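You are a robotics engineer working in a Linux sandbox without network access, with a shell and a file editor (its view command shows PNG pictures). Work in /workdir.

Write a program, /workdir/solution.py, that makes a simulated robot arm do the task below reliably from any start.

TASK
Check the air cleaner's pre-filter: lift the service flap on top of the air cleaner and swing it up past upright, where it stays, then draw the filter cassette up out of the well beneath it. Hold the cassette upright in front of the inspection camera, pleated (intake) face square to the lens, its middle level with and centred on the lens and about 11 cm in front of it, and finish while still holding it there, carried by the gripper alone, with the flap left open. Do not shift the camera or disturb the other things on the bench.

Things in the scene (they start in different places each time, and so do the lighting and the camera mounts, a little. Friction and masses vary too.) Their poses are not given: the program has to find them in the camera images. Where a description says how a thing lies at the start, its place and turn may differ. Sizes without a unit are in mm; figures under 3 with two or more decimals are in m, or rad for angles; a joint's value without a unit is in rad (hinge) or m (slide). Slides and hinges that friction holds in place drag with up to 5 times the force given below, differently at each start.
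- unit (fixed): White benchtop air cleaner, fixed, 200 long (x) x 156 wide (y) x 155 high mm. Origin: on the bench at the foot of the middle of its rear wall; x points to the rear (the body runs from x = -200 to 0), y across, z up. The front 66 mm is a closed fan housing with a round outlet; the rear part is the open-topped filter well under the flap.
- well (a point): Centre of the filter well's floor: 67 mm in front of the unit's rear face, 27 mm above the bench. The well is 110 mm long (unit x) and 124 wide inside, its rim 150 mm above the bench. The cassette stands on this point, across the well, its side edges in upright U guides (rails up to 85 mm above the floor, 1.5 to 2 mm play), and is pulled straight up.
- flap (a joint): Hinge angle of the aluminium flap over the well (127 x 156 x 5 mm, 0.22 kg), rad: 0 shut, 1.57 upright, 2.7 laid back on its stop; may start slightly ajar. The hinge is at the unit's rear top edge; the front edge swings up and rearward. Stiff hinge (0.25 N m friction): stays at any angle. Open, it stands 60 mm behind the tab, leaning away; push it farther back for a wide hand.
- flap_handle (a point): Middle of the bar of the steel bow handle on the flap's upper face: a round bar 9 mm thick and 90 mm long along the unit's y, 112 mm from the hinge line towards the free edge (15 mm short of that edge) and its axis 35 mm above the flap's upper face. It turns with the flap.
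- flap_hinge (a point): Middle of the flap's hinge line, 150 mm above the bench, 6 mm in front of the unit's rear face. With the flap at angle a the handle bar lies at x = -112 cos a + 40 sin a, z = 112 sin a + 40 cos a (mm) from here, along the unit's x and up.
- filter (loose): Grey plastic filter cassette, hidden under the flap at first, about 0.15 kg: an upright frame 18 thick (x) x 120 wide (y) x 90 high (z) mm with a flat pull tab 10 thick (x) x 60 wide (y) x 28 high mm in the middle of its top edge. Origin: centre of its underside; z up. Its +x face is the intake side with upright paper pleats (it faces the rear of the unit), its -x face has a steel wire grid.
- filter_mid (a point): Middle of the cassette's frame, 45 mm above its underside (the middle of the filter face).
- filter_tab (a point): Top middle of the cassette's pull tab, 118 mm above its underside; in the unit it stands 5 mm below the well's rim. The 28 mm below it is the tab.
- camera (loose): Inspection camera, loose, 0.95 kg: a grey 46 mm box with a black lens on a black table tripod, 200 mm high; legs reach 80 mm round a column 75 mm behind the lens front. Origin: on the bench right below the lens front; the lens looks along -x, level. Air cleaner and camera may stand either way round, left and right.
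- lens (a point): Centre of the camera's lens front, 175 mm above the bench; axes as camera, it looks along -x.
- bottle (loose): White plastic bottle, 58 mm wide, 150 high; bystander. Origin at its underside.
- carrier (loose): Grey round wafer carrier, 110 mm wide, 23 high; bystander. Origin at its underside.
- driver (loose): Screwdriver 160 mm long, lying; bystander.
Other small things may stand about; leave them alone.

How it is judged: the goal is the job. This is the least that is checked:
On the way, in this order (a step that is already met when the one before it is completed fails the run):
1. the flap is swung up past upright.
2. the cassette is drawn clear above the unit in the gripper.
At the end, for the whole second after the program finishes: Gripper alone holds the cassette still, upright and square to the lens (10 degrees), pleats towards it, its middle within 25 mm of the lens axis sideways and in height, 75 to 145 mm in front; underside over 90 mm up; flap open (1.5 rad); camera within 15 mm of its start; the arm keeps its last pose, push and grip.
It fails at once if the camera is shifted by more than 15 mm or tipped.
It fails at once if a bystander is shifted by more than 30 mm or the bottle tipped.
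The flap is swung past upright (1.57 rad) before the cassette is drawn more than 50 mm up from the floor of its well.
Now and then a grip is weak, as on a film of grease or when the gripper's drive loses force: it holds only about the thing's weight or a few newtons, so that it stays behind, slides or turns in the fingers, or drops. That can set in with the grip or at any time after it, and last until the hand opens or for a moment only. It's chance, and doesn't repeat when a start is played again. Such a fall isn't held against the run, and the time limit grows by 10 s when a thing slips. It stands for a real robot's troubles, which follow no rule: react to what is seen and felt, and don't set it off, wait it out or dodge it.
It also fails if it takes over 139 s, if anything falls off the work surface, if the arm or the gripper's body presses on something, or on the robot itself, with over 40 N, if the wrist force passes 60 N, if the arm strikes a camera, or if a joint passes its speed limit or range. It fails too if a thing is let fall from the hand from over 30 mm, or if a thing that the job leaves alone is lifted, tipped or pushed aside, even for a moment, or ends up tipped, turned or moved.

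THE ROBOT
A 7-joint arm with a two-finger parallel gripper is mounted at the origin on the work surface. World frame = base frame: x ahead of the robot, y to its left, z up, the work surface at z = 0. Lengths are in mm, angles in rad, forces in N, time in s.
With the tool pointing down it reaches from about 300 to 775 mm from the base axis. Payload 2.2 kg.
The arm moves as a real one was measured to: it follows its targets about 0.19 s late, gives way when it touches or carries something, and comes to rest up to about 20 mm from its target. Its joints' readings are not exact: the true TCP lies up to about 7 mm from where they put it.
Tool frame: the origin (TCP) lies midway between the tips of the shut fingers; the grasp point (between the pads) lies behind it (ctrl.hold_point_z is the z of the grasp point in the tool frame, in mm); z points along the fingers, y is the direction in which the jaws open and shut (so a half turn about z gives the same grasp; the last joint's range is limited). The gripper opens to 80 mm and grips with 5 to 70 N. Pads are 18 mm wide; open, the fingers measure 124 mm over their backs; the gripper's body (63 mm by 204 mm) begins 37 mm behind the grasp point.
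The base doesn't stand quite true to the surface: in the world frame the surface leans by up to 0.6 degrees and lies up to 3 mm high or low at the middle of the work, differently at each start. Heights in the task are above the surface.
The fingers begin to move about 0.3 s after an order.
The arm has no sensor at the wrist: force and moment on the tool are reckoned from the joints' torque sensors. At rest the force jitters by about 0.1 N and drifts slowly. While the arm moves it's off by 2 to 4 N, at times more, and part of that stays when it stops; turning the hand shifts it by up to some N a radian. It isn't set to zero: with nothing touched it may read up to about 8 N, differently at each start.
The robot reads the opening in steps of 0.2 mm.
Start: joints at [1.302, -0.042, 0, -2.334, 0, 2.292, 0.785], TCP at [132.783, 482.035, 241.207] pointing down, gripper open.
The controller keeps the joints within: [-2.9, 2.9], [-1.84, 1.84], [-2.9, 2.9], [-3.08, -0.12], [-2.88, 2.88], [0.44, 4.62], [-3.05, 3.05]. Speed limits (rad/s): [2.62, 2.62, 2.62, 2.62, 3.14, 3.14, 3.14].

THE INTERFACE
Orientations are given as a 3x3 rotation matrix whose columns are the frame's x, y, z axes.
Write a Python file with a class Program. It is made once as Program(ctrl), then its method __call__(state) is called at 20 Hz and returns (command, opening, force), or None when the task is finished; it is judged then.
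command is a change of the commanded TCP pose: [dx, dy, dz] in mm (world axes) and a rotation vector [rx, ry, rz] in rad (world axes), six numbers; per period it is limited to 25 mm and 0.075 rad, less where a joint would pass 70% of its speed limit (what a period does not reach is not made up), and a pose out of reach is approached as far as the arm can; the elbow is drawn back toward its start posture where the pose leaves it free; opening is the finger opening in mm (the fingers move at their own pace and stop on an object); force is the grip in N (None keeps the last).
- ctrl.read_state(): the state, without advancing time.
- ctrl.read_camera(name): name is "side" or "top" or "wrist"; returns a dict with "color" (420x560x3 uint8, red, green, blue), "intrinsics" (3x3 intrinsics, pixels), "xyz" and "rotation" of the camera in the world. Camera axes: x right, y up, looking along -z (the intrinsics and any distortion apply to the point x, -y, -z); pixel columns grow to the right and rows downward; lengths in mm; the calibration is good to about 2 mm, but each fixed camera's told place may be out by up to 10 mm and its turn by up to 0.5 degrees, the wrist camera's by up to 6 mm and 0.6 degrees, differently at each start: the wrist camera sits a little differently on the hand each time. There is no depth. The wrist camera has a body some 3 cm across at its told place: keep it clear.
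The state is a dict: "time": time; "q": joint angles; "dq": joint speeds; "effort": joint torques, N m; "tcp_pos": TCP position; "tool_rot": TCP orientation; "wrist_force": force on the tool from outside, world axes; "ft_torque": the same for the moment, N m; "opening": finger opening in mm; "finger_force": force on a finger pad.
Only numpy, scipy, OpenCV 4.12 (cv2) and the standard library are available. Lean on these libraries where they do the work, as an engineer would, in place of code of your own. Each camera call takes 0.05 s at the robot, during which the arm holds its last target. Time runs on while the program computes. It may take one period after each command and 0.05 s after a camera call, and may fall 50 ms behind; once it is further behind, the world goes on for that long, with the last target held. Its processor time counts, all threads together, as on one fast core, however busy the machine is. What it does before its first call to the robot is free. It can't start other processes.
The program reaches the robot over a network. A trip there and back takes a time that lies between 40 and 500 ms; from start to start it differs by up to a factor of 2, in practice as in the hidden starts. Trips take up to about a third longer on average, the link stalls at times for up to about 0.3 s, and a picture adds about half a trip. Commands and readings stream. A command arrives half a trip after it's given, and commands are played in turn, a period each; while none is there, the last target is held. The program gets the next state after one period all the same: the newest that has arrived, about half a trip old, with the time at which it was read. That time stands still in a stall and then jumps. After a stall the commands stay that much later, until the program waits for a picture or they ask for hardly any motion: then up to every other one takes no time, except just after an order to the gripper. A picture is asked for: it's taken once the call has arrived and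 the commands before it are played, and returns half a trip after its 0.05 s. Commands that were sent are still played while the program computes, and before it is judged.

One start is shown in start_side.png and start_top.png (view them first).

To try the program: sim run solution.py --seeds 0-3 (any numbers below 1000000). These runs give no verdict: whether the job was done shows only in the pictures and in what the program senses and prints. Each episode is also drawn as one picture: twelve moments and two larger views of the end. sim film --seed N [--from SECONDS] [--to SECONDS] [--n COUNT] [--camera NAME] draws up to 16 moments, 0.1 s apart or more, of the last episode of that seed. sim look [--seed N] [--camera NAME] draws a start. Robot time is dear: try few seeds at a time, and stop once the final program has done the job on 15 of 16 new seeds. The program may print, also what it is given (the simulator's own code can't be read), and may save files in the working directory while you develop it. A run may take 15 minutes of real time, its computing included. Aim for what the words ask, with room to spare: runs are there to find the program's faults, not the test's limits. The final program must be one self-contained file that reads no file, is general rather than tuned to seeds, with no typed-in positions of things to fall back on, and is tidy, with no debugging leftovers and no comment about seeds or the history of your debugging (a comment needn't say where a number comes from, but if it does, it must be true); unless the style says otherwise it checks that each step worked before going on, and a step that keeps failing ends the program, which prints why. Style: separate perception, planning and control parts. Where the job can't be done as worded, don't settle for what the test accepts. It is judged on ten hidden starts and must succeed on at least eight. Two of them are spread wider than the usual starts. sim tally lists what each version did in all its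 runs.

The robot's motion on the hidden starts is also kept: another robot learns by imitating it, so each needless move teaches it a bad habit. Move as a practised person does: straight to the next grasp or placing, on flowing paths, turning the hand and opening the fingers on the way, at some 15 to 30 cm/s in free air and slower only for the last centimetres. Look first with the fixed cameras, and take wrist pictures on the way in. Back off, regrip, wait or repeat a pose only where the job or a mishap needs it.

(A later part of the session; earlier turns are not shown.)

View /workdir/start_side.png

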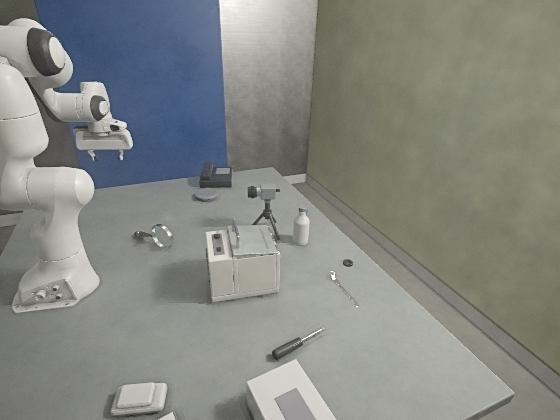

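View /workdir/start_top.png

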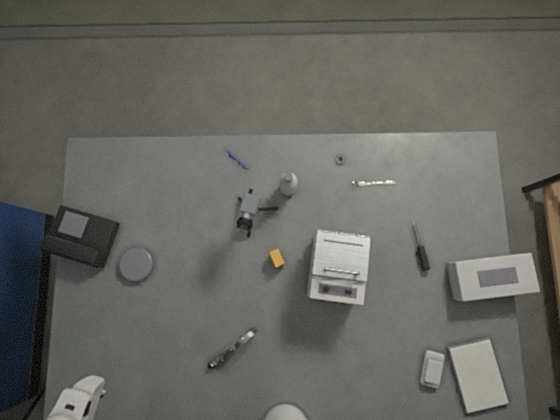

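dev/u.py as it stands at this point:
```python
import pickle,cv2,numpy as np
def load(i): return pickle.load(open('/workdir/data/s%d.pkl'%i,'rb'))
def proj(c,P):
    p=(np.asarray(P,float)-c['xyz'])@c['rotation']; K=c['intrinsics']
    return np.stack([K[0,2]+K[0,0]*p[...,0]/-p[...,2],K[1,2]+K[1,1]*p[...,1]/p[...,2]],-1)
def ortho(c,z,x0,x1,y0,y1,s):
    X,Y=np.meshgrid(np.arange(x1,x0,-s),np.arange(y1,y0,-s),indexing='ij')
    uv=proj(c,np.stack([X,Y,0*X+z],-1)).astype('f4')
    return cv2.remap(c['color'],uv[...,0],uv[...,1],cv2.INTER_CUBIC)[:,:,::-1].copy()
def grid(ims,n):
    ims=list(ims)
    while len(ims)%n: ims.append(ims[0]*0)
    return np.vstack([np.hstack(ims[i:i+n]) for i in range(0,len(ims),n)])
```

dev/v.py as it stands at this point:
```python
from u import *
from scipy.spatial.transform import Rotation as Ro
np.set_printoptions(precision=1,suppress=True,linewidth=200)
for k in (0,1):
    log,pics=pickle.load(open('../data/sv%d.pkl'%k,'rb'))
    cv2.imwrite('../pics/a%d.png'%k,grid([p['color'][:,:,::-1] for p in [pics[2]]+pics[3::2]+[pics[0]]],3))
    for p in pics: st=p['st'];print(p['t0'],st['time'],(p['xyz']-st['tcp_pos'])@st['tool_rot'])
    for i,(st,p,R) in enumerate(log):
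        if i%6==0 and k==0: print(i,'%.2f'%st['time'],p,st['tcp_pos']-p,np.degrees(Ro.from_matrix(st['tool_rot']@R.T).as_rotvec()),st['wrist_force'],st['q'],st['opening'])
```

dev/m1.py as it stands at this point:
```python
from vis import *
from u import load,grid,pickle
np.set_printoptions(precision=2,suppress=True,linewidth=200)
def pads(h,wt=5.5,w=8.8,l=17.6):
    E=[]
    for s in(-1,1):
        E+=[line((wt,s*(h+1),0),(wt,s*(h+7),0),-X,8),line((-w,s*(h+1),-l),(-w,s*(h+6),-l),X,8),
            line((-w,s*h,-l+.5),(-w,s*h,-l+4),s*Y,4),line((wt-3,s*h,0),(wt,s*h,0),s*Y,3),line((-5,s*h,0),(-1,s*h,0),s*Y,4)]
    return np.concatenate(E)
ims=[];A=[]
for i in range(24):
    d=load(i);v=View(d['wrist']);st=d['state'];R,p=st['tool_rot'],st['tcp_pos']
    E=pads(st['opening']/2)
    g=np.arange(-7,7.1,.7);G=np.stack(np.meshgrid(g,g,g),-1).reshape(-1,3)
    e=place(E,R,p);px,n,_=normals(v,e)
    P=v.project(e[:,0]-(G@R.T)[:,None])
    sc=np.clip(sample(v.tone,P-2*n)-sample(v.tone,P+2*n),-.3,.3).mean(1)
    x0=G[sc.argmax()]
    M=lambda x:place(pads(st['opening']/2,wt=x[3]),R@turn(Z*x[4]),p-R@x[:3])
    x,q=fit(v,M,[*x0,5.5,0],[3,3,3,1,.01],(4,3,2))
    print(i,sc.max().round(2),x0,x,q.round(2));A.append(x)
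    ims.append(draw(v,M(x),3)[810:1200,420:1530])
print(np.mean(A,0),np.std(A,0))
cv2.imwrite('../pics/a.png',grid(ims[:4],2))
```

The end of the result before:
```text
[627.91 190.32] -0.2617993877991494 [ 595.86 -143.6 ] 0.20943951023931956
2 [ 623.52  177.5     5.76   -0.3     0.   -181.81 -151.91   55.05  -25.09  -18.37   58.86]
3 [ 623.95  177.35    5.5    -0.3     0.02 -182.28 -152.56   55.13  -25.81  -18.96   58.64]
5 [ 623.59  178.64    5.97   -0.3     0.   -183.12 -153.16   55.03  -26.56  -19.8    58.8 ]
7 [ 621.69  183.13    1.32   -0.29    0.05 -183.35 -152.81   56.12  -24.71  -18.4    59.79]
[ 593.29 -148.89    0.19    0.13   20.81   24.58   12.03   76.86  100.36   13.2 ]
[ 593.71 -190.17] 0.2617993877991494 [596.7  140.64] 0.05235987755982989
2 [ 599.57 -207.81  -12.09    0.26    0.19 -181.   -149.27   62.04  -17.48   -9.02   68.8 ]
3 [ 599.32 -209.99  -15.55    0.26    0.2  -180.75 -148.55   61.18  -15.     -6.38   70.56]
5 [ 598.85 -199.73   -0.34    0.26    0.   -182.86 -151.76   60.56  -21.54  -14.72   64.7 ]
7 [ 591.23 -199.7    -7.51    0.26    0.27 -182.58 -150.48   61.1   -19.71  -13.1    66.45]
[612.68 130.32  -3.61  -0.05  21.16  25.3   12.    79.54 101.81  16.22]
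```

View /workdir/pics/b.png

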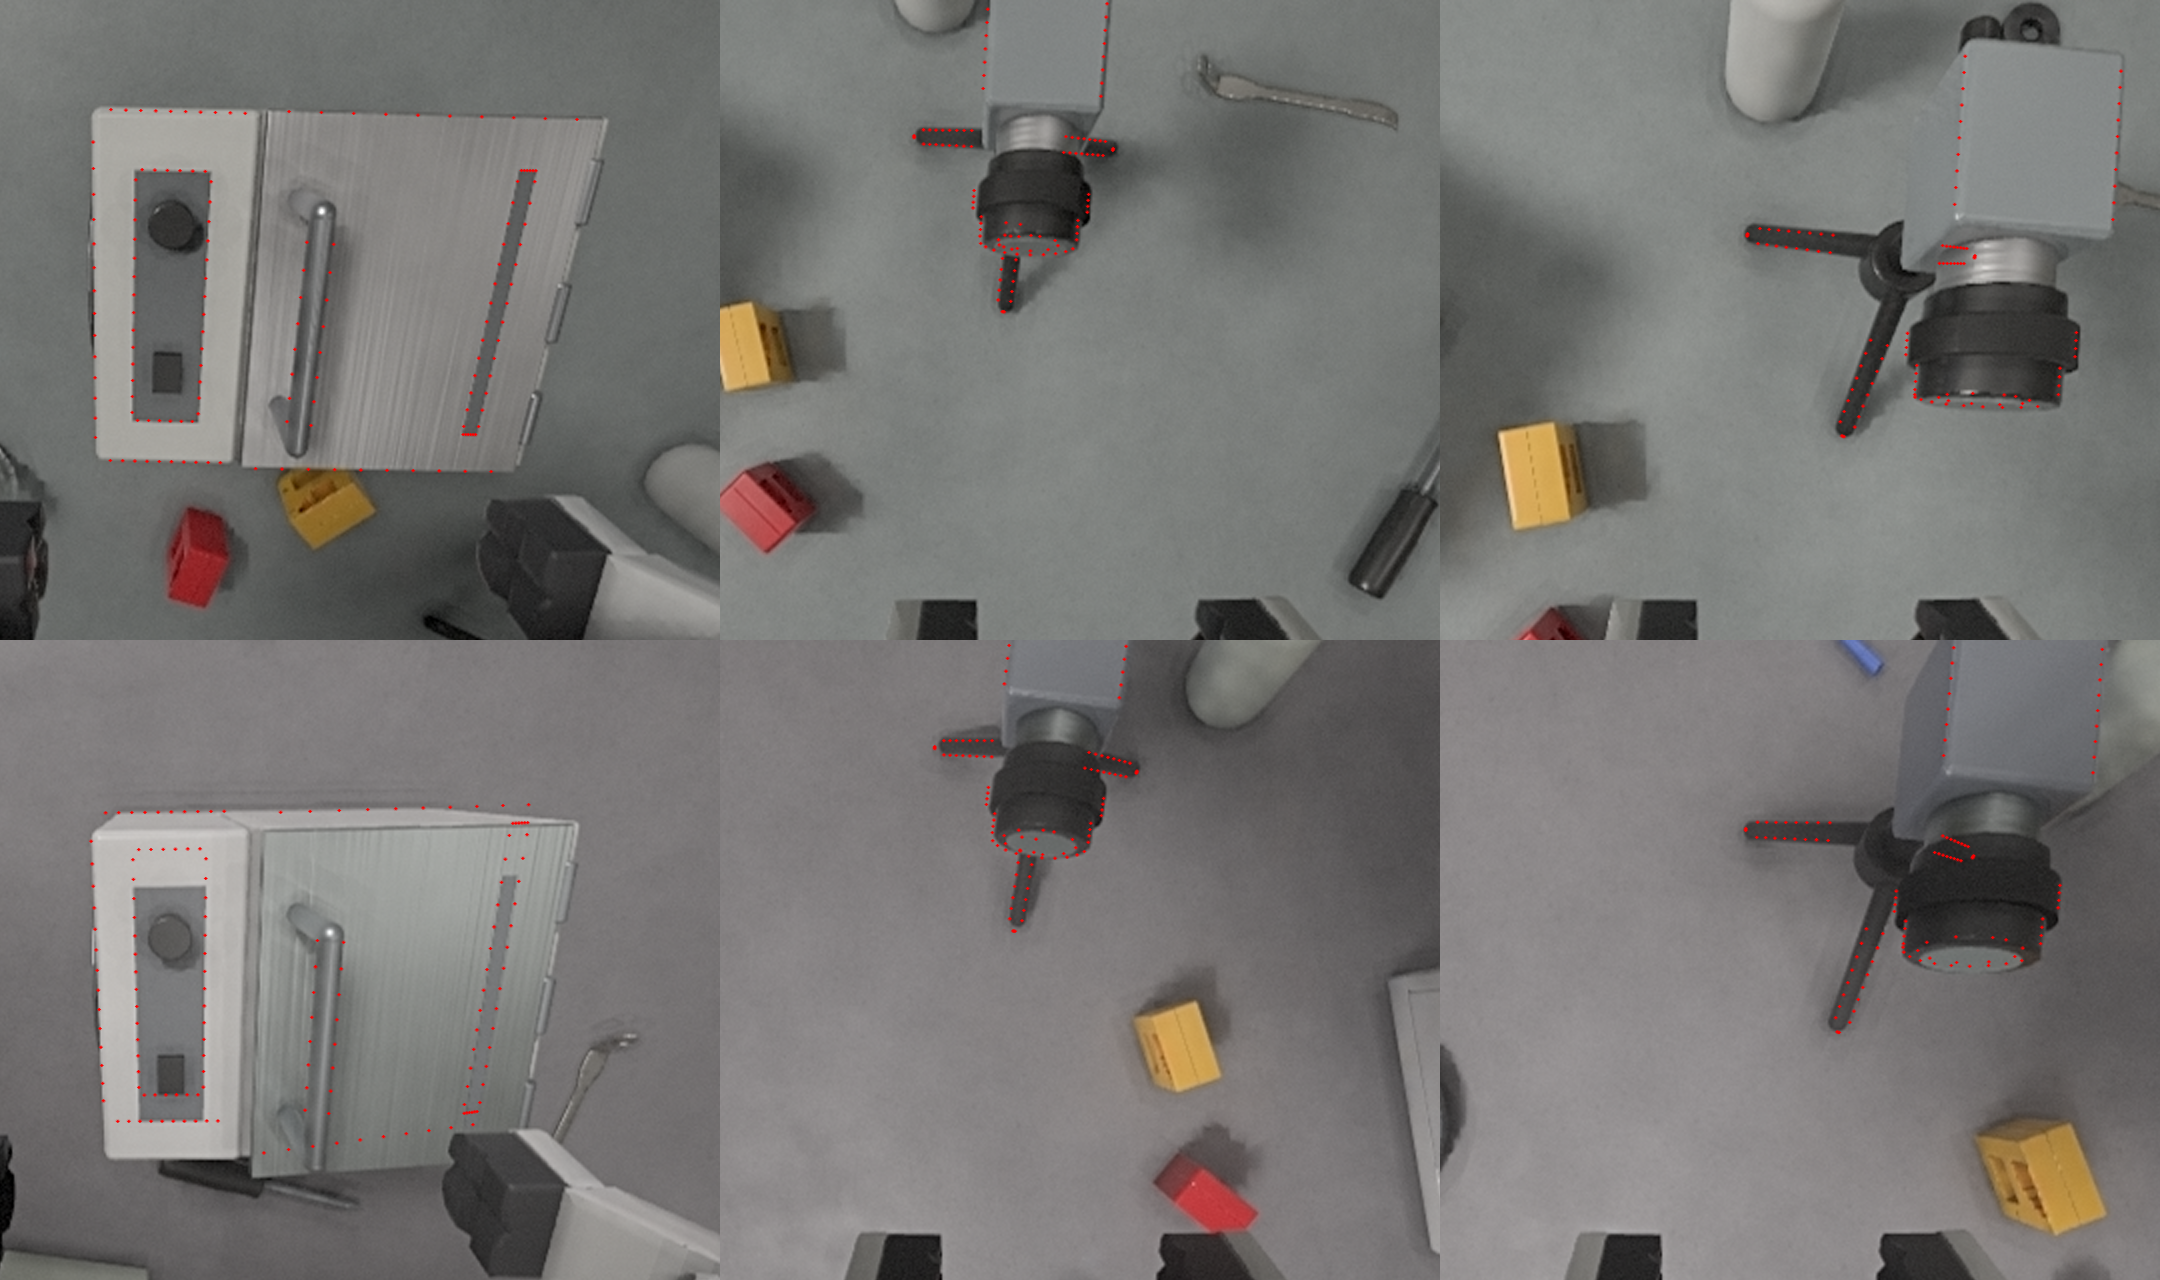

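```bash
cd /workdir; cat > solution.py <<'E'
"""Open the air cleaner's flap, draw the filter cassette and show it to the inspection camera.

Perception fits edge models of the things to the pictures, planning turns their poses into
waypoints, control streams those to the arm, and Program runs and checks the steps.
Lengths are in mm, angles in rad.
"""
from collections import namedtuple

import cv2
import numpy as np
from scipy.interpolate import BSpline
from scipy.optimize import least_squares
from scipy.spatial.transform import Rotation

X, Y, Z = np.eye(3)

HINGE = np.array([-6.0, 0.0, 150.0])      # unit frame
BAR = np.array([-112.0, 0.0, 40.0])       # flap frame, from the hinge
BAR_THICKNESS = 9.0
WELL = np.array([-67.0, 0.0, 27.0])       # unit frame
TAB_TOP = 118.0                           # above the cassette's underside
TAB_WIDTH = 60.0
FILTER_MID = 45.0
LENS_HEIGHT = 175.0
SHOW_DISTANCE = 110.0


class Failure(Exception):
    """A step cannot be completed."""


def turn(vector):
    return Rotation.from_rotvec(vector).as_matrix()


def rotvec(matrix):
    return Rotation.from_matrix(matrix).as_rotvec()


class Pose(namedtuple("Pose", "pos rot")):
    """A rigid frame."""

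    @classmethod
    def level(cls, x, y, z, yaw):
        return cls(np.array([x, y, z], float), turn(yaw * Z))

    @property
    def yaw(self):
        return np.arctan2(self.rot[1, 0], self.rot[0, 0])

    def __matmul__(self, other):
        return Pose(self.out(other.pos), self.rot @ other.rot)

    def out(self, points):
        return np.asarray(points, float) @ self.rot.T + self.pos

    def into(self, points):
        return (np.asarray(points, float) - self.pos) @ self.rot

    def inverse(self):
        return Pose(self.into(np.zeros(3)), self.rot.T)

    def moved(self, shift):
        return Pose(self.pos + shift, self.rot)

    def nudged(self, step):
        """Shifted by step[:3] and turned by step[3:6], both in its own axes."""
        return self @ Pose(np.asarray(step[:3], float), turn(step[3:6]))


def flap_frame(angle):
    return Pose(HINGE, turn(angle * Y))


# ------------------------------------------------------------------ perception: tools

class View:
    """A picture with its camera; mount is a correction of the camera's place in its own axes."""

    def __init__(self, shot, mount=(0.0, 0.0, 0.0)):
        self.intrinsics = shot["intrinsics"]
        self.camera = Pose(shot["xyz"] + shot["rotation"] @ mount, shot["rotation"])
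        self.eye = self.camera.pos
        self.color = shot["color"]
        brightest = self.color.max(axis=2).astype(np.float32)
        self.tone = np.log(cv2.GaussianBlur(brightest, (0, 0), 0.8) + 20)
        self.clear = np.zeros_like(self.tone)
        self.clear[4:-4, 4:-4] = 1

    def project(self, points):
        p = self.camera.into(points)
        depth = np.maximum(-p[..., 2:], 1.0)
        return self.intrinsics[:2, 2] + np.diag(self.intrinsics)[:2] * p[..., :2] * [1, -1] / depth

    def hide(self, corners):
        """Leave out of all fits what lies behind the convex body with these corners."""
        pixels = np.clip(self.project(corners), -3000, 3000).astype(np.int32)
        cv2.fillConvexPoly(self.clear, cv2.convexHull(pixels), 0)


def sample(image, pixels):
    grid = pixels.astype(np.float32).reshape(-1, pixels.shape[-2], 2)
    values = cv2.remap(image, grid, None, cv2.INTER_LINEAR, borderMode=cv2.BORDER_REPLICATE)
    return values.reshape(pixels.shape[:-1])


def lattice(*axes):
    return np.stack(np.meshgrid(*axes, indexing="ij"), -1).reshape(-1, len(axes)).astype(float)


# An edge model is an n x 3 x 3 array: for each sample its point, the edge's direction and
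# a direction to the darker side (zero where either side may be the darker).

def line(start, end, dark=(0, 0, 0), count=10):
    start, end = np.array(start, float), np.array(end, float)
    edges = np.empty((count, 3, 3))
    edges[:, 0] = start + np.outer((np.arange(count) + 0.5) / count, end - start)
    edges[:, 1] = (end - start) / np.linalg.norm(end - start)
    edges[:, 2] = dark
    return edges


def dark_patch(x0, x1, half, z):
    return np.concatenate([
        line((x0, -half, z), (x0, half, z), X, 14), line((x1, -half, z), (x1, half, z), -X, 14),
        line((x0, -half, z), (x1, -half, z), Y, 6), line((x0, half, z), (x1, half, z), -Y, 6)])


def rod(start, end, radius, eye, dark=True, count=8):
    """The two sides of a cylinder as seen from eye."""
    start, end = np.array(start, float), np.array(end, float)
    side = np.cross(end - start, eye - start)
    side /= np.linalg.norm(side)
    return np.concatenate([line(start + s * radius * side, end + s * radius * side,
                                -s * side * dark, count) for s in (1, -1)])


def place(edges, pose):
    placed = edges @ pose.rot.T
    placed[:, 0] += pose.pos
    return placed


def edge_pixels(view, edges):
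    """Each sample's pixel, its image normal (to the dark side) and whether that side is known."""
    pixels = view.project(edges[:, 0])
    along = view.project(edges[:, 0] + edges[:, 1]) - pixels
    normals = along[:, ::-1] * [1, -1] / (np.linalg.norm(along, axis=1, keepdims=True) + 1e-9)
    side = np.sign(((view.project(edges[:, 0] + edges[:, 2]) - pixels) * normals).sum(axis=1))
    return pixels, normals * np.where(side == 0, 1, side)[:, None], side != 0


def contrast(view, edges, shifts=np.zeros((1, 3)), width=2.0, cap=0.3):
    """Mean step in brightness across the model's edges, for each shift of the model."""
    _, normals, signed = edge_pixels(view, edges)
    pixels = view.project(edges[:, 0] + shifts[:, None])
    step = sample(view.tone, pixels - width * normals) - sample(view.tone, pixels + width * normals)
    step = np.where(signed, step, np.abs(step))
    return (np.clip(step, -cap, cap) * sample(view.clear, pixels)).mean(axis=1)


def fit_edges(view, model, guess, spread, reaches):
    """Fit model(parameters) to the picture; also gives the share of visible samples that fit."""
    guess, spread = np.array(guess, float), np.array(spread, float)
    best = guess
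    for reach in reaches:
        pixels, normals, signed = edge_pixels(view, model(best))
        offsets = np.arange(-reach - 1, reach + 1.1, 0.25)
        profile = sample(view.tone, pixels[:, None] + offsets[:, None] * normals[:, None])
        steps, offsets = profile[:, :-8] - profile[:, 8:], offsets[4:-4]
        steps = np.where(signed[:, None], steps, np.abs(steps))
        peak = (steps * (1 - 0.5 * (offsets / reach) ** 2)).argmax(axis=1)
        visible = sample(view.clear, pixels) > 0.99
        weight = np.clip(steps[np.arange(len(peak)), peak] / 0.06, 0, 1) * visible
        found = pixels + offsets[peak, None] * normals

        def residuals(values):
            gaps = ((view.project(model(values)[:, 0]) - found) * normals).sum(axis=1)
            return np.r_[weight * gaps, 0.5 * (values - guess) / spread]

        result = least_squares(residuals, best, loss="cauchy", f_scale=reach / 4,
                               x_scale=spread, max_nfev=5)
        best = result.x
    fitting = (weight > 0.5) & (np.abs(result.fun[:len(weight)]) < 1.2)
    return best, fitting.sum() / max(visible.sum(), 0.3 * len(visible))


def fit_pose(view, edges, pose, spread, reaches):
    """Fit a rigid model; spread is the doubt in the pose (three shifts, three turns)."""
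    step, share = fit_edges(view, lambda s: place(edges, pose.nudged(s)), np.zeros(6), spread, reaches)
    return pose.nudged(step), share


# ------------------------------------------------------------------ perception: the things

def pad_edges(opening):
    """Outline of the two black finger pads from the wrist camera, in the tool frame."""
    parts = []
    for s in (-1, 1):
        y = s * opening / 2
        parts += [line((5.7, y + s, 0), (5.7, y + 7 * s, 0), -X, 8),
                  line((-8.8, y + s, -17.6), (-8.8, y + 6 * s, -17.6), X, 8),
                  line((-8.8, y, -17), (-8.8, y, -13.5), s * Y, 4),
                  line((2.7, y, 0), (5.7, y, 0), s * Y, 3),
                  line((-5, y, 0), (-1, y, 0), s * Y, 4)]
    return np.concatenate(parts)


class WristCamera:
    """The wrist camera, its place on the hand corrected by where it sees the finger pads."""

    def __init__(self, shot, tool, opening):
        view, pads = View(shot), pad_edges(opening)
        shifts = lattice(*[np.arange(-8, 8.1, 0.8)] * 3)
        start = tool.moved(shifts[contrast(view, place(pads, tool), shifts).argmax()])
        seen, share = fit_pose(view, pads, start, [3, 3, 3, 1e-4, 1e-4, 0.01], (4, 3, 2))
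        if share < 0.6:
            raise Failure("the finger pads are not seen in the wrist camera")
        self.mount = (tool.pos - seen.pos) @ view.camera.rot
        self.tool_from_camera = View(shot, self.mount).camera.inverse() @ tool

    def view(self, shot, opening):
        """The corrected view with the hand masked out, and the tool's pose when it was taken."""
        view = View(shot, self.mount)
        tool = view.camera @ self.tool_from_camera
        for s in (-1, 1):
            tip = lattice((-10, 8), s * (opening / 2 + np.array([-1, 14])), (1, -19))
            root = lattice((-11, 12), s * (opening / 2 + np.array([5, 28])), (-48,))
            view.hide(tool.out(np.vstack([tip, root])))
        view.hide(tool.out(lattice((-30, 20), (-100, 100), (-46, -60))))
        return view, tool


PANEL = dark_patch(-183, -153, 56, 155)
HOUSING = np.concatenate([line((-199.5, -70, 154), (-199.5, 70, 154))] + [
    line((-195, y, 154), (-138, y, 154), count=6) for y in (-77.5, 77.5)])
STRIPE = dark_patch(-25, -18.5, 60, 5)


def flap_edges(angle, eye):
    """The flap as seen from eye, both in the unit frame."""
    frame = flap_frame(angle)
    eye = frame.into(eye)
    face = 5.0 if eye[2] > 2.5 else 0.0
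    parts = [line((-125, y, face), (-10, y, face), count=14) for y in (-78, 78)]
    parts.append(line((-127, -74, face), (-127, 74, face)))
    if face:
        parts += [STRIPE, rod(BAR - 40 * Y, BAR + 40 * Y, BAR_THICKNESS / 2, eye, False, 12)]
    return place(np.concatenate(parts), frame)


def match_panel(view, centre, span, yaws):
    """Pose of the unit by matching its control panel in the plane of its top, and the score."""
    cell = 3.0
    xs, ys = np.arange(-212, -130, cell), np.arange(-78, 79, cell)
    template = np.zeros((len(xs), len(ys)), np.float32)
    for x0, x1, y0, y1, shade in ((-220, -200, -90, 90, 0.5), (-200, -134, -90, 90, 1.0),
                                  (-134, 0, -90, 90, 0.8), (-183, -153, -56, 56, 0.45),
                                  (-177, -159, 23, 42, 0.1), (-174, -162, -42, -24, 0.1)):
        cover = np.outer(np.clip(np.minimum(xs - x0, x1 - xs) / cell + 0.5, 0, 1),
                         np.clip(np.minimum(ys - y0, y1 - ys) / cell + 0.5, 0, 1))
        template += cover * (shade - template)
    gx, gy = np.arange(xs[0] - span, xs[-1] + span, cell), np.arange(ys[0] - span, ys[-1] + span, cell)
    plane = lattice(gx, gy, (155,)).reshape(len(gx), len(gy), 3)
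    best = (None, -1.0)
    for yaw in yaws:
        frame = Pose.level(*centre, yaw)
        scores = cv2.matchTemplate(sample(view.tone, view.project(frame.out(plane))), template,
                                   cv2.TM_CCOEFF_NORMED)
        _, score, _, (j, i) = cv2.minMaxLoc(scores)
        if score > best[1]:
            best = (Pose(frame.out((gx[i] - xs[0], gy[j] - ys[0], 0)), frame.rot), score)
    return best


def bench_point(view):
    """Where the middle of the picture meets the bench."""
    axis = view.camera.rot[:, 2]
    return view.eye - axis * view.eye[2] / axis[2]


def find_unit(top):
    unit, score = match_panel(top, bench_point(top), 450, np.radians(np.arange(-60, 61, 4)))
    if score < 0.6:
        raise Failure("the air cleaner is not found in the top view")
    edges = np.concatenate([PANEL, place(STRIPE, flap_frame(0.05))])
    return fit_pose(top, edges, unit, [5, 5, 0.01, 1e-4, 1e-4, 0.05], (3, 2, 2))[0]


def measure_flap(view, unit, angles):
    eye = unit.into(view.eye)
    scores = [contrast(view, place(flap_edges(a, eye), unit), cap=0.15)[0] for a in angles]
    return angles[np.argmax(scores)]


def measure_unit(view, unit, angles):
    """Unit pose and flap angle (sought among angles) from a wrist view of its top, or None."""
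    unit, score = match_panel(view, unit.pos, 45, unit.yaw + np.radians([-3, 0, 3]))
    if score < 0.6:
        return None
    body = np.concatenate([PANEL, HOUSING])
    unit, _ = fit_pose(view, PANEL, unit, [5, 5, 6, 0.003, 0.003, 0.03], (7, 4, 2))
    angle = measure_flap(view, unit, angles)
    eye = unit.into(view.eye)

    def model(values):
        return place(np.concatenate([body, flap_edges(values[6], eye)]), unit.nudged(values))

    values, share = fit_edges(view, model, [0] * 6 + [angle], [3, 3, 3, 0.005, 0.005, 0.02, 0.05], (5, 3, 2))
    return (unit.nudged(values), values[6]) if share > 0.5 else None


def tripod_edges(eye):
    """The inspection camera's black lens and legs as seen from eye, both in its frame."""
    lens, hub = LENS_HEIGHT * Z, np.array([75.0, 0.0, 101.0])
    parts = [rod(lens + X, lens + 11 * X, 21, eye, count=3), rod(lens + 13 * X, lens + 23 * X, 25, eye, count=3)]
    for x, facing in ((0.0, eye[0] < 0), (34.0, eye[0] > 34)):
        towards = np.arctan2(eye[1], eye[2] - LENS_HEIGHT) + np.pi * facing
        radial = np.array([[0, np.sin(a), np.cos(a)] for a in towards + np.linspace(-1.1, 1.1, 8)])
        parts.append(np.stack([lens + x * X + 21 * radial, np.cross(X, radial),
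                               np.tile(X if x == 0 else -X, (8, 1))], axis=1))
    for bearing in (np.pi, np.pi / 3, -np.pi / 3):
        foot = np.array([75 + 78 * np.cos(bearing), 78 * np.sin(bearing), 4])
        leg = rod(foot, foot + 0.6 * (hub - foot), 4.5, eye)
        crossing = leg[:, 0] + (eye - leg[:, 0]) * ((LENS_HEIGHT - leg[:, 0, 2:]) / (eye[2] - leg[:, 0, 2:]))
        behind_head = (np.abs(crossing[:, 1]) < 28) & (crossing[:, 0] > -5) & (crossing[:, 0] < 105)
        parts.append(leg[~behind_head])
    return np.concatenate(parts)


def find_tripod(top, unit):
    """The inspection camera: each dark blob of a lens's size is tried against the whole model."""
    background = cv2.morphologyEx(top.tone, cv2.MORPH_CLOSE, np.ones((23, 23)))
    darkness = cv2.blur(background - top.tone, (9, 9))
    spots = lattice(np.arange(-400, 400, 5), np.arange(-550, 550, 5), (LENS_HEIGHT,)) + bench_point(top)
    depth = sample(darkness, top.project(spots)[None])[0]
    depth[np.abs(unit.into(spots) - (-100, 0, LENS_HEIGHT)).max(axis=1) < 100] = 0
    shifts = lattice(np.arange(-9, 10, 3), np.arange(-9, 10, 3), (0,))
    best = (-1.0, None)
    for _ in range(8):
        spot = spots[depth.argmax()]
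        depth[np.linalg.norm(spots - spot, axis=1) < 35] = 0
        for yaw in np.radians(np.arange(-60, 61, 5)):
            pose = Pose.level(spot[0], spot[1], 0, yaw).nudged([-17, 0, 0, 0, 0, 0])
            scores = contrast(top, place(tripod_edges(pose.into(top.eye)), pose), shifts, 1.5, 0.4)
            if scores.max() > best[0]:
                best = (scores.max(), pose.moved(shifts[scores.argmax()]))
    score, pose = best
    if score < 0.15:
        raise Failure("the inspection camera is not found in the top view")
    edges = tripod_edges(pose.into(top.eye))
    return fit_pose(top, edges, pose, [5, 5, 0.01, 1e-4, 1e-4, 0.08], (3, 2, 2))[0]


# ------------------------------------------------------------------ planning

Waypoint = namedtuple("Waypoint", "pose speed")

FAST, STEADY, SLOW = 280.0, 150.0, 70.0   # mm/s
DOWN = np.diag([1.0, -1.0, -1.0])         # tool pointing down, wrist camera on the +x side
HANDLE_TILT = -0.2                        # hand's lean at the shut flap, negative towards the robot
TAB_TILT = -0.32                          # keeps the wrist camera clear of the open flap
FLAP_OPEN = 1.65


class Planner:
    """Tool poses and routes. The bar is pinched front and back, the tab by its two ends,
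    so that the gripper's long body lies parallel to the open flap."""

    def __init__(self, hold_z):
        self.hold_z = hold_z

    def on_bar(self, unit, angle, tilt, depth=0.0):
        rot = turn(tilt * Y) @ turn(np.pi / 2 * Z) @ DOWN
        return unit @ Pose(flap_frame(angle).out(BAR) + rot[:, 2] * (depth - self.hold_z), rot)

    def swing_end(self, unit):
        """Flap angle and hand lean at the end of the swing, leaning as far as the reach allows."""
        for tilt in np.arange(0.15, -0.21, -0.025):
            angle = max(1.8 + tilt, 1.75)
            tool = self.on_bar(unit, angle, tilt)
            wrist = tool.pos - 219 * tool.rot[:, 2]
            if np.hypot(np.hypot(*wrist[:2]) - 88, wrist[2] - 333) < 690:
                break
        return angle, tilt

    def bar_grasp(self, unit, angle):
        end, end_tilt = self.swing_end(unit)
        return self.on_bar(unit, angle, np.interp(angle, (0, end), (HANDLE_TILT, end_tilt)), 2.0)

    def above_bar(self, unit, angle):
        grasp = self.bar_grasp(unit, angle)
        return grasp.moved(-85 * grasp.rot[:, 2])

    def swing(self, unit, angle):
        angles = np.linspace(angle, self.swing_end(unit)[0], 16)
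        return [Waypoint(self.bar_grasp(unit, a), STEADY) for a in angles[1:]]

    def on_tab(self):
        """The tool in the cassette's frame."""
        rot = turn(TAB_TILT * Y) @ DOWN
        return Pose((TAB_TOP - 11) * Z - self.hold_z * rot[:, 2], rot)

    @staticmethod
    def travel(start, goal):
        """Rise to the goal's height early and arrive from a little above it."""
        early = start.pos + 0.25 * (goal.pos - start.pos)
        late = start.pos + 0.85 * (goal.pos - start.pos)
        early[2] = late[2] = max(start.pos[2], goal.pos[2] + 35)
        half = turn(0.3 * rotvec(goal.rot @ start.rot.T)) @ start.rot
        return [Waypoint(Pose(early, half), FAST), Waypoint(Pose(late, goal.rot), FAST), Waypoint(goal, FAST)]

    @staticmethod
    def approach(start, goal):
        back = start.pos - goal.pos
        back *= min(1.0, 30 / np.linalg.norm(back))
        return [Waypoint(goal.moved(back), STEADY), Waypoint(goal, SLOW / 2)]

    @staticmethod
    def over_flap(start, goal):
        """Off the bar, over the flap's edge and down in front of it, turning on the way."""
        out = start.moved(-35 * start.rot[:, 2])
        peak = out.pos + 45 * Z
        turned = turn(0.15 * rotvec(goal.rot @ start.rot.T)) @ start.rot
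        above = np.r_[goal.pos[:2], peak[2] - 15]
        return [Waypoint(out, STEADY), Waypoint(Pose(peak, turned), FAST),
                Waypoint(Pose(above, turn(-0.1 * rotvec(goal.rot @ start.rot.T)) @ goal.rot), FAST),
                Waypoint(goal, FAST)]

    @staticmethod
    def showing(tripod):
        """The cassette's pose in front of the lens."""
        level = Pose.level(*tripod.pos, tripod.yaw)
        return level.nudged([-SHOW_DISTANCE, 0, LENS_HEIGHT - FILTER_MID, 0, 0, 0])

    @staticmethod
    def draw_and_carry(start, unit, goal):
        """Straight up out of the well, sideways past the flap, then down in front of the lens."""
        side = np.sign(unit.into(goal.pos)[1])
        up = unit.rot[:, 2]
        aside = start.pos + 175 * up + unit.rot @ (-10, side * 170, 0)
        half = turn(0.4 * rotvec(goal.rot @ start.rot.T)) @ start.rot
        return [Waypoint(start.moved(20 * up), SLOW), Waypoint(start.moved(115 * up), STEADY),
                Waypoint(start.moved(185 * up), STEADY), Waypoint(Pose(aside, half), FAST),
                Waypoint(goal.moved(55 * Z), FAST), Waypoint(goal, SLOW)]


def trajectory(start, route, period=0.05, spin=1.2, acceleration=600.0):
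    """Poses, one a period, along a spline from start that rounds the route's corners."""
    rows = [np.r_[start.pos, 0, 0, 0, route[0].speed]]
    rows += [np.r_[w.pose.pos, rotvec(w.pose.rot @ start.rot.T), w.speed] for w in route]
    degree = min(2, len(rows) - 1)
    knots = np.r_[[0] * degree, np.linspace(0, 1, len(rows) - degree + 1), [1] * degree]
    curve = BSpline(knots, np.array(rows), degree)
    u = np.linspace(0, 1, 300)
    points = curve(u)
    steps = np.diff(points, axis=0)
    length = np.maximum(np.linalg.norm(steps[:, :3], axis=1),
                        np.linalg.norm(steps[:, 3:6], axis=1) * points[1:, 6] / spin) + 1e-6
    speed = points[:, 6].copy()
    speed[[0, -1]] = 0
    for i in range(len(length)):
        speed[i + 1] = min(speed[i + 1], np.sqrt(speed[i] ** 2 + 2 * acceleration * length[i]))
    for i in reversed(range(len(length))):
        speed[i] = min(speed[i], np.sqrt(speed[i + 1] ** 2 + 2 * acceleration * length[i]))
    times = np.r_[0, np.cumsum(2 * length / (speed[1:] + speed[:-1]))]
    ticks = np.linspace(0, times[-1], int(times[-1] / period) + 2)[1:]
    return [Pose(p[:3], turn(p[3:6]) @ start.rot) for p in curve(np.interp(ticks, times, u))]


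# ------------------------------------------------------------------ control

class Arm:
    """Streams poses to the robot. Its motions are generators that yield one command a period.

    The arm comes to rest a little off its target, so targets are sent with a trim that is
    measured at rest and blended in during the next motion.
    """

    def __init__(self, state):
        self.state = state
        self.goal = self.sent = self.pose
        self.trim = np.zeros(6)
        self.wanted_trim = np.zeros(6)
        self.opening, self.force = 80.0, 20.0
        self.lag = 1.0          # from a command to the reading that shows its effect
        self.moved_at = -np.inf

    @property
    def pose(self):
        return Pose(np.array(self.state["tcp_pos"]), np.array(self.state["tool_rot"]))

    @property
    def gap(self):
        return self.state["opening"]

    def command(self, goal):
        sent = Pose(goal.pos + self.trim[:3], turn(self.trim[3:]) @ goal.rot)
        change = np.r_[sent.pos - self.sent.pos, rotvec(sent.rot @ self.sent.rot.T)]
        self.goal, self.sent = goal, sent
        return change, self.opening, self.force

    def follow(self, route, holding=None):
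        """Follow the route; brakes and returns False if the fingers lose a thing this wide."""
        poses = trajectory(self.goal, route)
        old_trim = self.trim
        for i, pose in enumerate(poses, 1):
            self.trim = old_trim + min(1, 1.6 * i / len(poses)) * (self.wanted_trim - old_trim)
            self.moved_at = self.state["time"]
            yield self.command(pose)
            if holding and not self.holds(holding):
                return False
        return True

    def wait(self, periods):
        for _ in range(periods):
            yield self.command(self.goal)

    def settle(self):
        """Wait until the readings show the last motion finished."""
        for _ in range(60):
            if self.state["time"] > self.moved_at + self.lag and np.abs(self.state["dq"]).max() < 0.03:
                break
            yield self.command(self.goal)

    def retrim(self):
        pose = self.pose
        self.wanted_trim = np.r_[self.sent.pos - pose.pos, rotvec(self.sent.rot @ pose.rot.T)]

    def holds(self, width):
        return abs(self.gap - width) < 3.5

    def close(self, width, force):
        """Shut the fingers; True once they rest on a thing this wide."""
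        self.opening, self.force = 0.0, force
        for _ in range(70):
            yield self.command(self.goal)
            if self.gap < width - 3.5:
                return False
            if self.holds(width) and self.state["finger_force"] > 0.5 * force:
                return True
        return False


# ------------------------------------------------------------------ the job

class Program:
    def __init__(self, ctrl):
        self.ctrl = ctrl
        self.plan = Planner(ctrl.hold_point_z)
        self.arm = None
        self.steps = self.run()

    def __call__(self, state):
        if self.arm is None:
            self.arm = Arm(state)
        self.arm.state = state
        try:
            return next(self.steps, None)
        except Failure as failure:
            print("Stopped:", failure)
            return None

    def picture(self, name):
        shot = self.ctrl.read_camera(name)
        self.arm.state = self.ctrl.read_state()
        return shot

    def look(self):
        shot = self.picture("wrist")
        return self.wrist.view(shot, self.arm.gap)

    def run(self):
        arm, plan = self.arm, self.plan
        shot = self.picture("wrist")
        before = arm.state["time"]
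        top = View(self.picture("top"))
        arm.lag = (arm.state["time"] - before) / 1.5 + 0.25
        self.wrist = WristCamera(shot, arm.pose, arm.gap)
        rough = find_unit(top)
        tripod = find_tripod(top, rough)
        arm.opening = 44.0
        yield from arm.follow(plan.travel(arm.goal, plan.above_bar(rough, 0.1)))
        view, _ = self.look()
        unit, angle = measure_unit(view, rough, np.arange(0, 0.6, 0.02))
        print("unit", rough.pos, rough.yaw, unit.pos, rotvec(unit.rot), angle, arm.lag)
        tripod = Pose.level(*unit.pos, unit.yaw) @ rough.inverse() @ tripod
        yield from arm.settle()
        arm.retrim()
        yield from arm.follow(plan.approach(arm.goal, plan.bar_grasp(unit, angle)))
        ok = yield from arm.close(BAR_THICKNESS, 30.0)
        print("bar", ok, arm.gap, unit.rot.T @ (arm.pose.pos - arm.goal.pos))
        if not (yield from arm.follow(plan.swing(unit, angle), BAR_THICKNESS)):
            raise Failure("bar lost")
        arm.opening = 22.0
        yield from arm.wait(10)
        cassette = unit.nudged([*WELL, 0, 0, 0])
        grasp = cassette @ plan.on_tab()
        yield from arm.follow(plan.over_flap(arm.goal, grasp.moved(80 * Z)))
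        arm.opening = 76.0
        self.look()
        yield from arm.settle()
        arm.retrim()
        yield from arm.wait(20)
        self.look()
        yield from arm.follow(plan.approach(arm.goal, grasp))
        ok = yield from arm.close(TAB_WIDTH, 40.0)
        print("tab", ok, arm.gap, unit.rot.T @ (arm.pose.pos - arm.goal.pos))
        self.look()
        if not (yield from arm.follow(plan.draw_and_carry(arm.goal, unit, plan.showing(tripod) @ plan.on_tab()), TAB_WIDTH)):
            raise Failure("tab lost")
        yield from arm.settle()
        print("end", arm.gap, arm.pose.pos - arm.goal.pos, tripod.pos, tripod.yaw)
        self.look()
E
cat > dev/t1.py <<'E'
import sys,time;sys.path.insert(0,'/workdir')
import solution as S
from solution import *
from u import load,grid,pickle
np.set_printoptions(precision=2,suppress=True,linewidth=200)
def draw(view, e, k=2):
    m=cv2.resize(view.color[:,:,::-1],None,fx=k,fy=k,interpolation=cv2.INTER_CUBIC)
    for p in view.project(e[:,0]): cv2.circle(m,tuple(np.clip(((p+.5)*k-.5)*16,-1e6,1e6).astype(int).tolist()),16,(0,0,255),-1,cv2.LINE_AA,4)
    return m
if __name__=='__main__':
  ims=[]
  for i in range(24):
    d=load(i);top=View(d['top']);t0=time.process_time();u=find_unit(top);t1=time.process_time();k=find_tripod(top,u);t2=time.process_time()
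    st=d['state'];w=WristCamera(d['wrist'],Pose(st['tcp_pos'],st['tool_rot']),st['opening']);t3=time.process_time()
    e=place(tripod_edges(k.into(top.eye)),k)
    print(i,u.pos,np.degrees([u.yaw]),k.pos,np.degrees([k.yaw]),contrast(top,e,width=1.5,cap=.4),w.mount,np.diff([t0,t1,t2,t3]))
    c=(top.project(k.out([60,0,100]))*4).astype(int);ims.append(draw(top,e,4)[c[1]-140:c[1]+140,c[0]-140:c[0]+140])
    if i<2:
        log,pics=pickle.load(open('../data/sv%d.pkl'%i,'rb'))
        for j in(2,3,5,7):
            v,_=w.view(pics[j],80);t0=time.process_time();U,a=measure_unit(v,u,np.arange(0,.6,.02));print('   ',U.pos,np.degrees(rotvec(U.rot)),a,U.out(flap_frame(a).out(BAR)),time.process_time()-t0)
  cv2.imwrite('../pics/a.png',grid(ims,6))
E
cd dev; python3 t1.py
```

View /workdir/pics/a.png

```text
Traceback (most recent call last):
  File "/workdir/dev/t1.py", line 13, in <module>
    d=load(i);top=View(d['top']);t0=time.process_time();u=find_unit(top);t1=time.process_time();k=find_tripod(top,u);t2=time.process_time()
                                                                                                  ~~~~~~~~~~~^^^^^^^
  File "/workdir/solution.py", line 336, in find_tripod
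    depth = sample(darkness, top.project(spots)[None])[0]
            ~~~~~~^^^^^^^^^^^^^^^^^^^^^^^^^^^^^^^^^^^^
  File "/workdir/solution.py", line 103, in sample
    values = cv2.remap(image, grid, None, cv2.INTER_LINEAR, borderMode=cv2.BORDER_REPLICATE)
cv2.error: OpenCV(4.12.0) /io/opencv/modules/imgproc/src/imgwarp.cpp:1713: error: (-215:Assertion failed) dst.cols < SHRT_MAX && dst.rows < SHRT_MAX && src.cols < SHRT_MAX && src.rows < SHRT_MAX in function 'remap'
```

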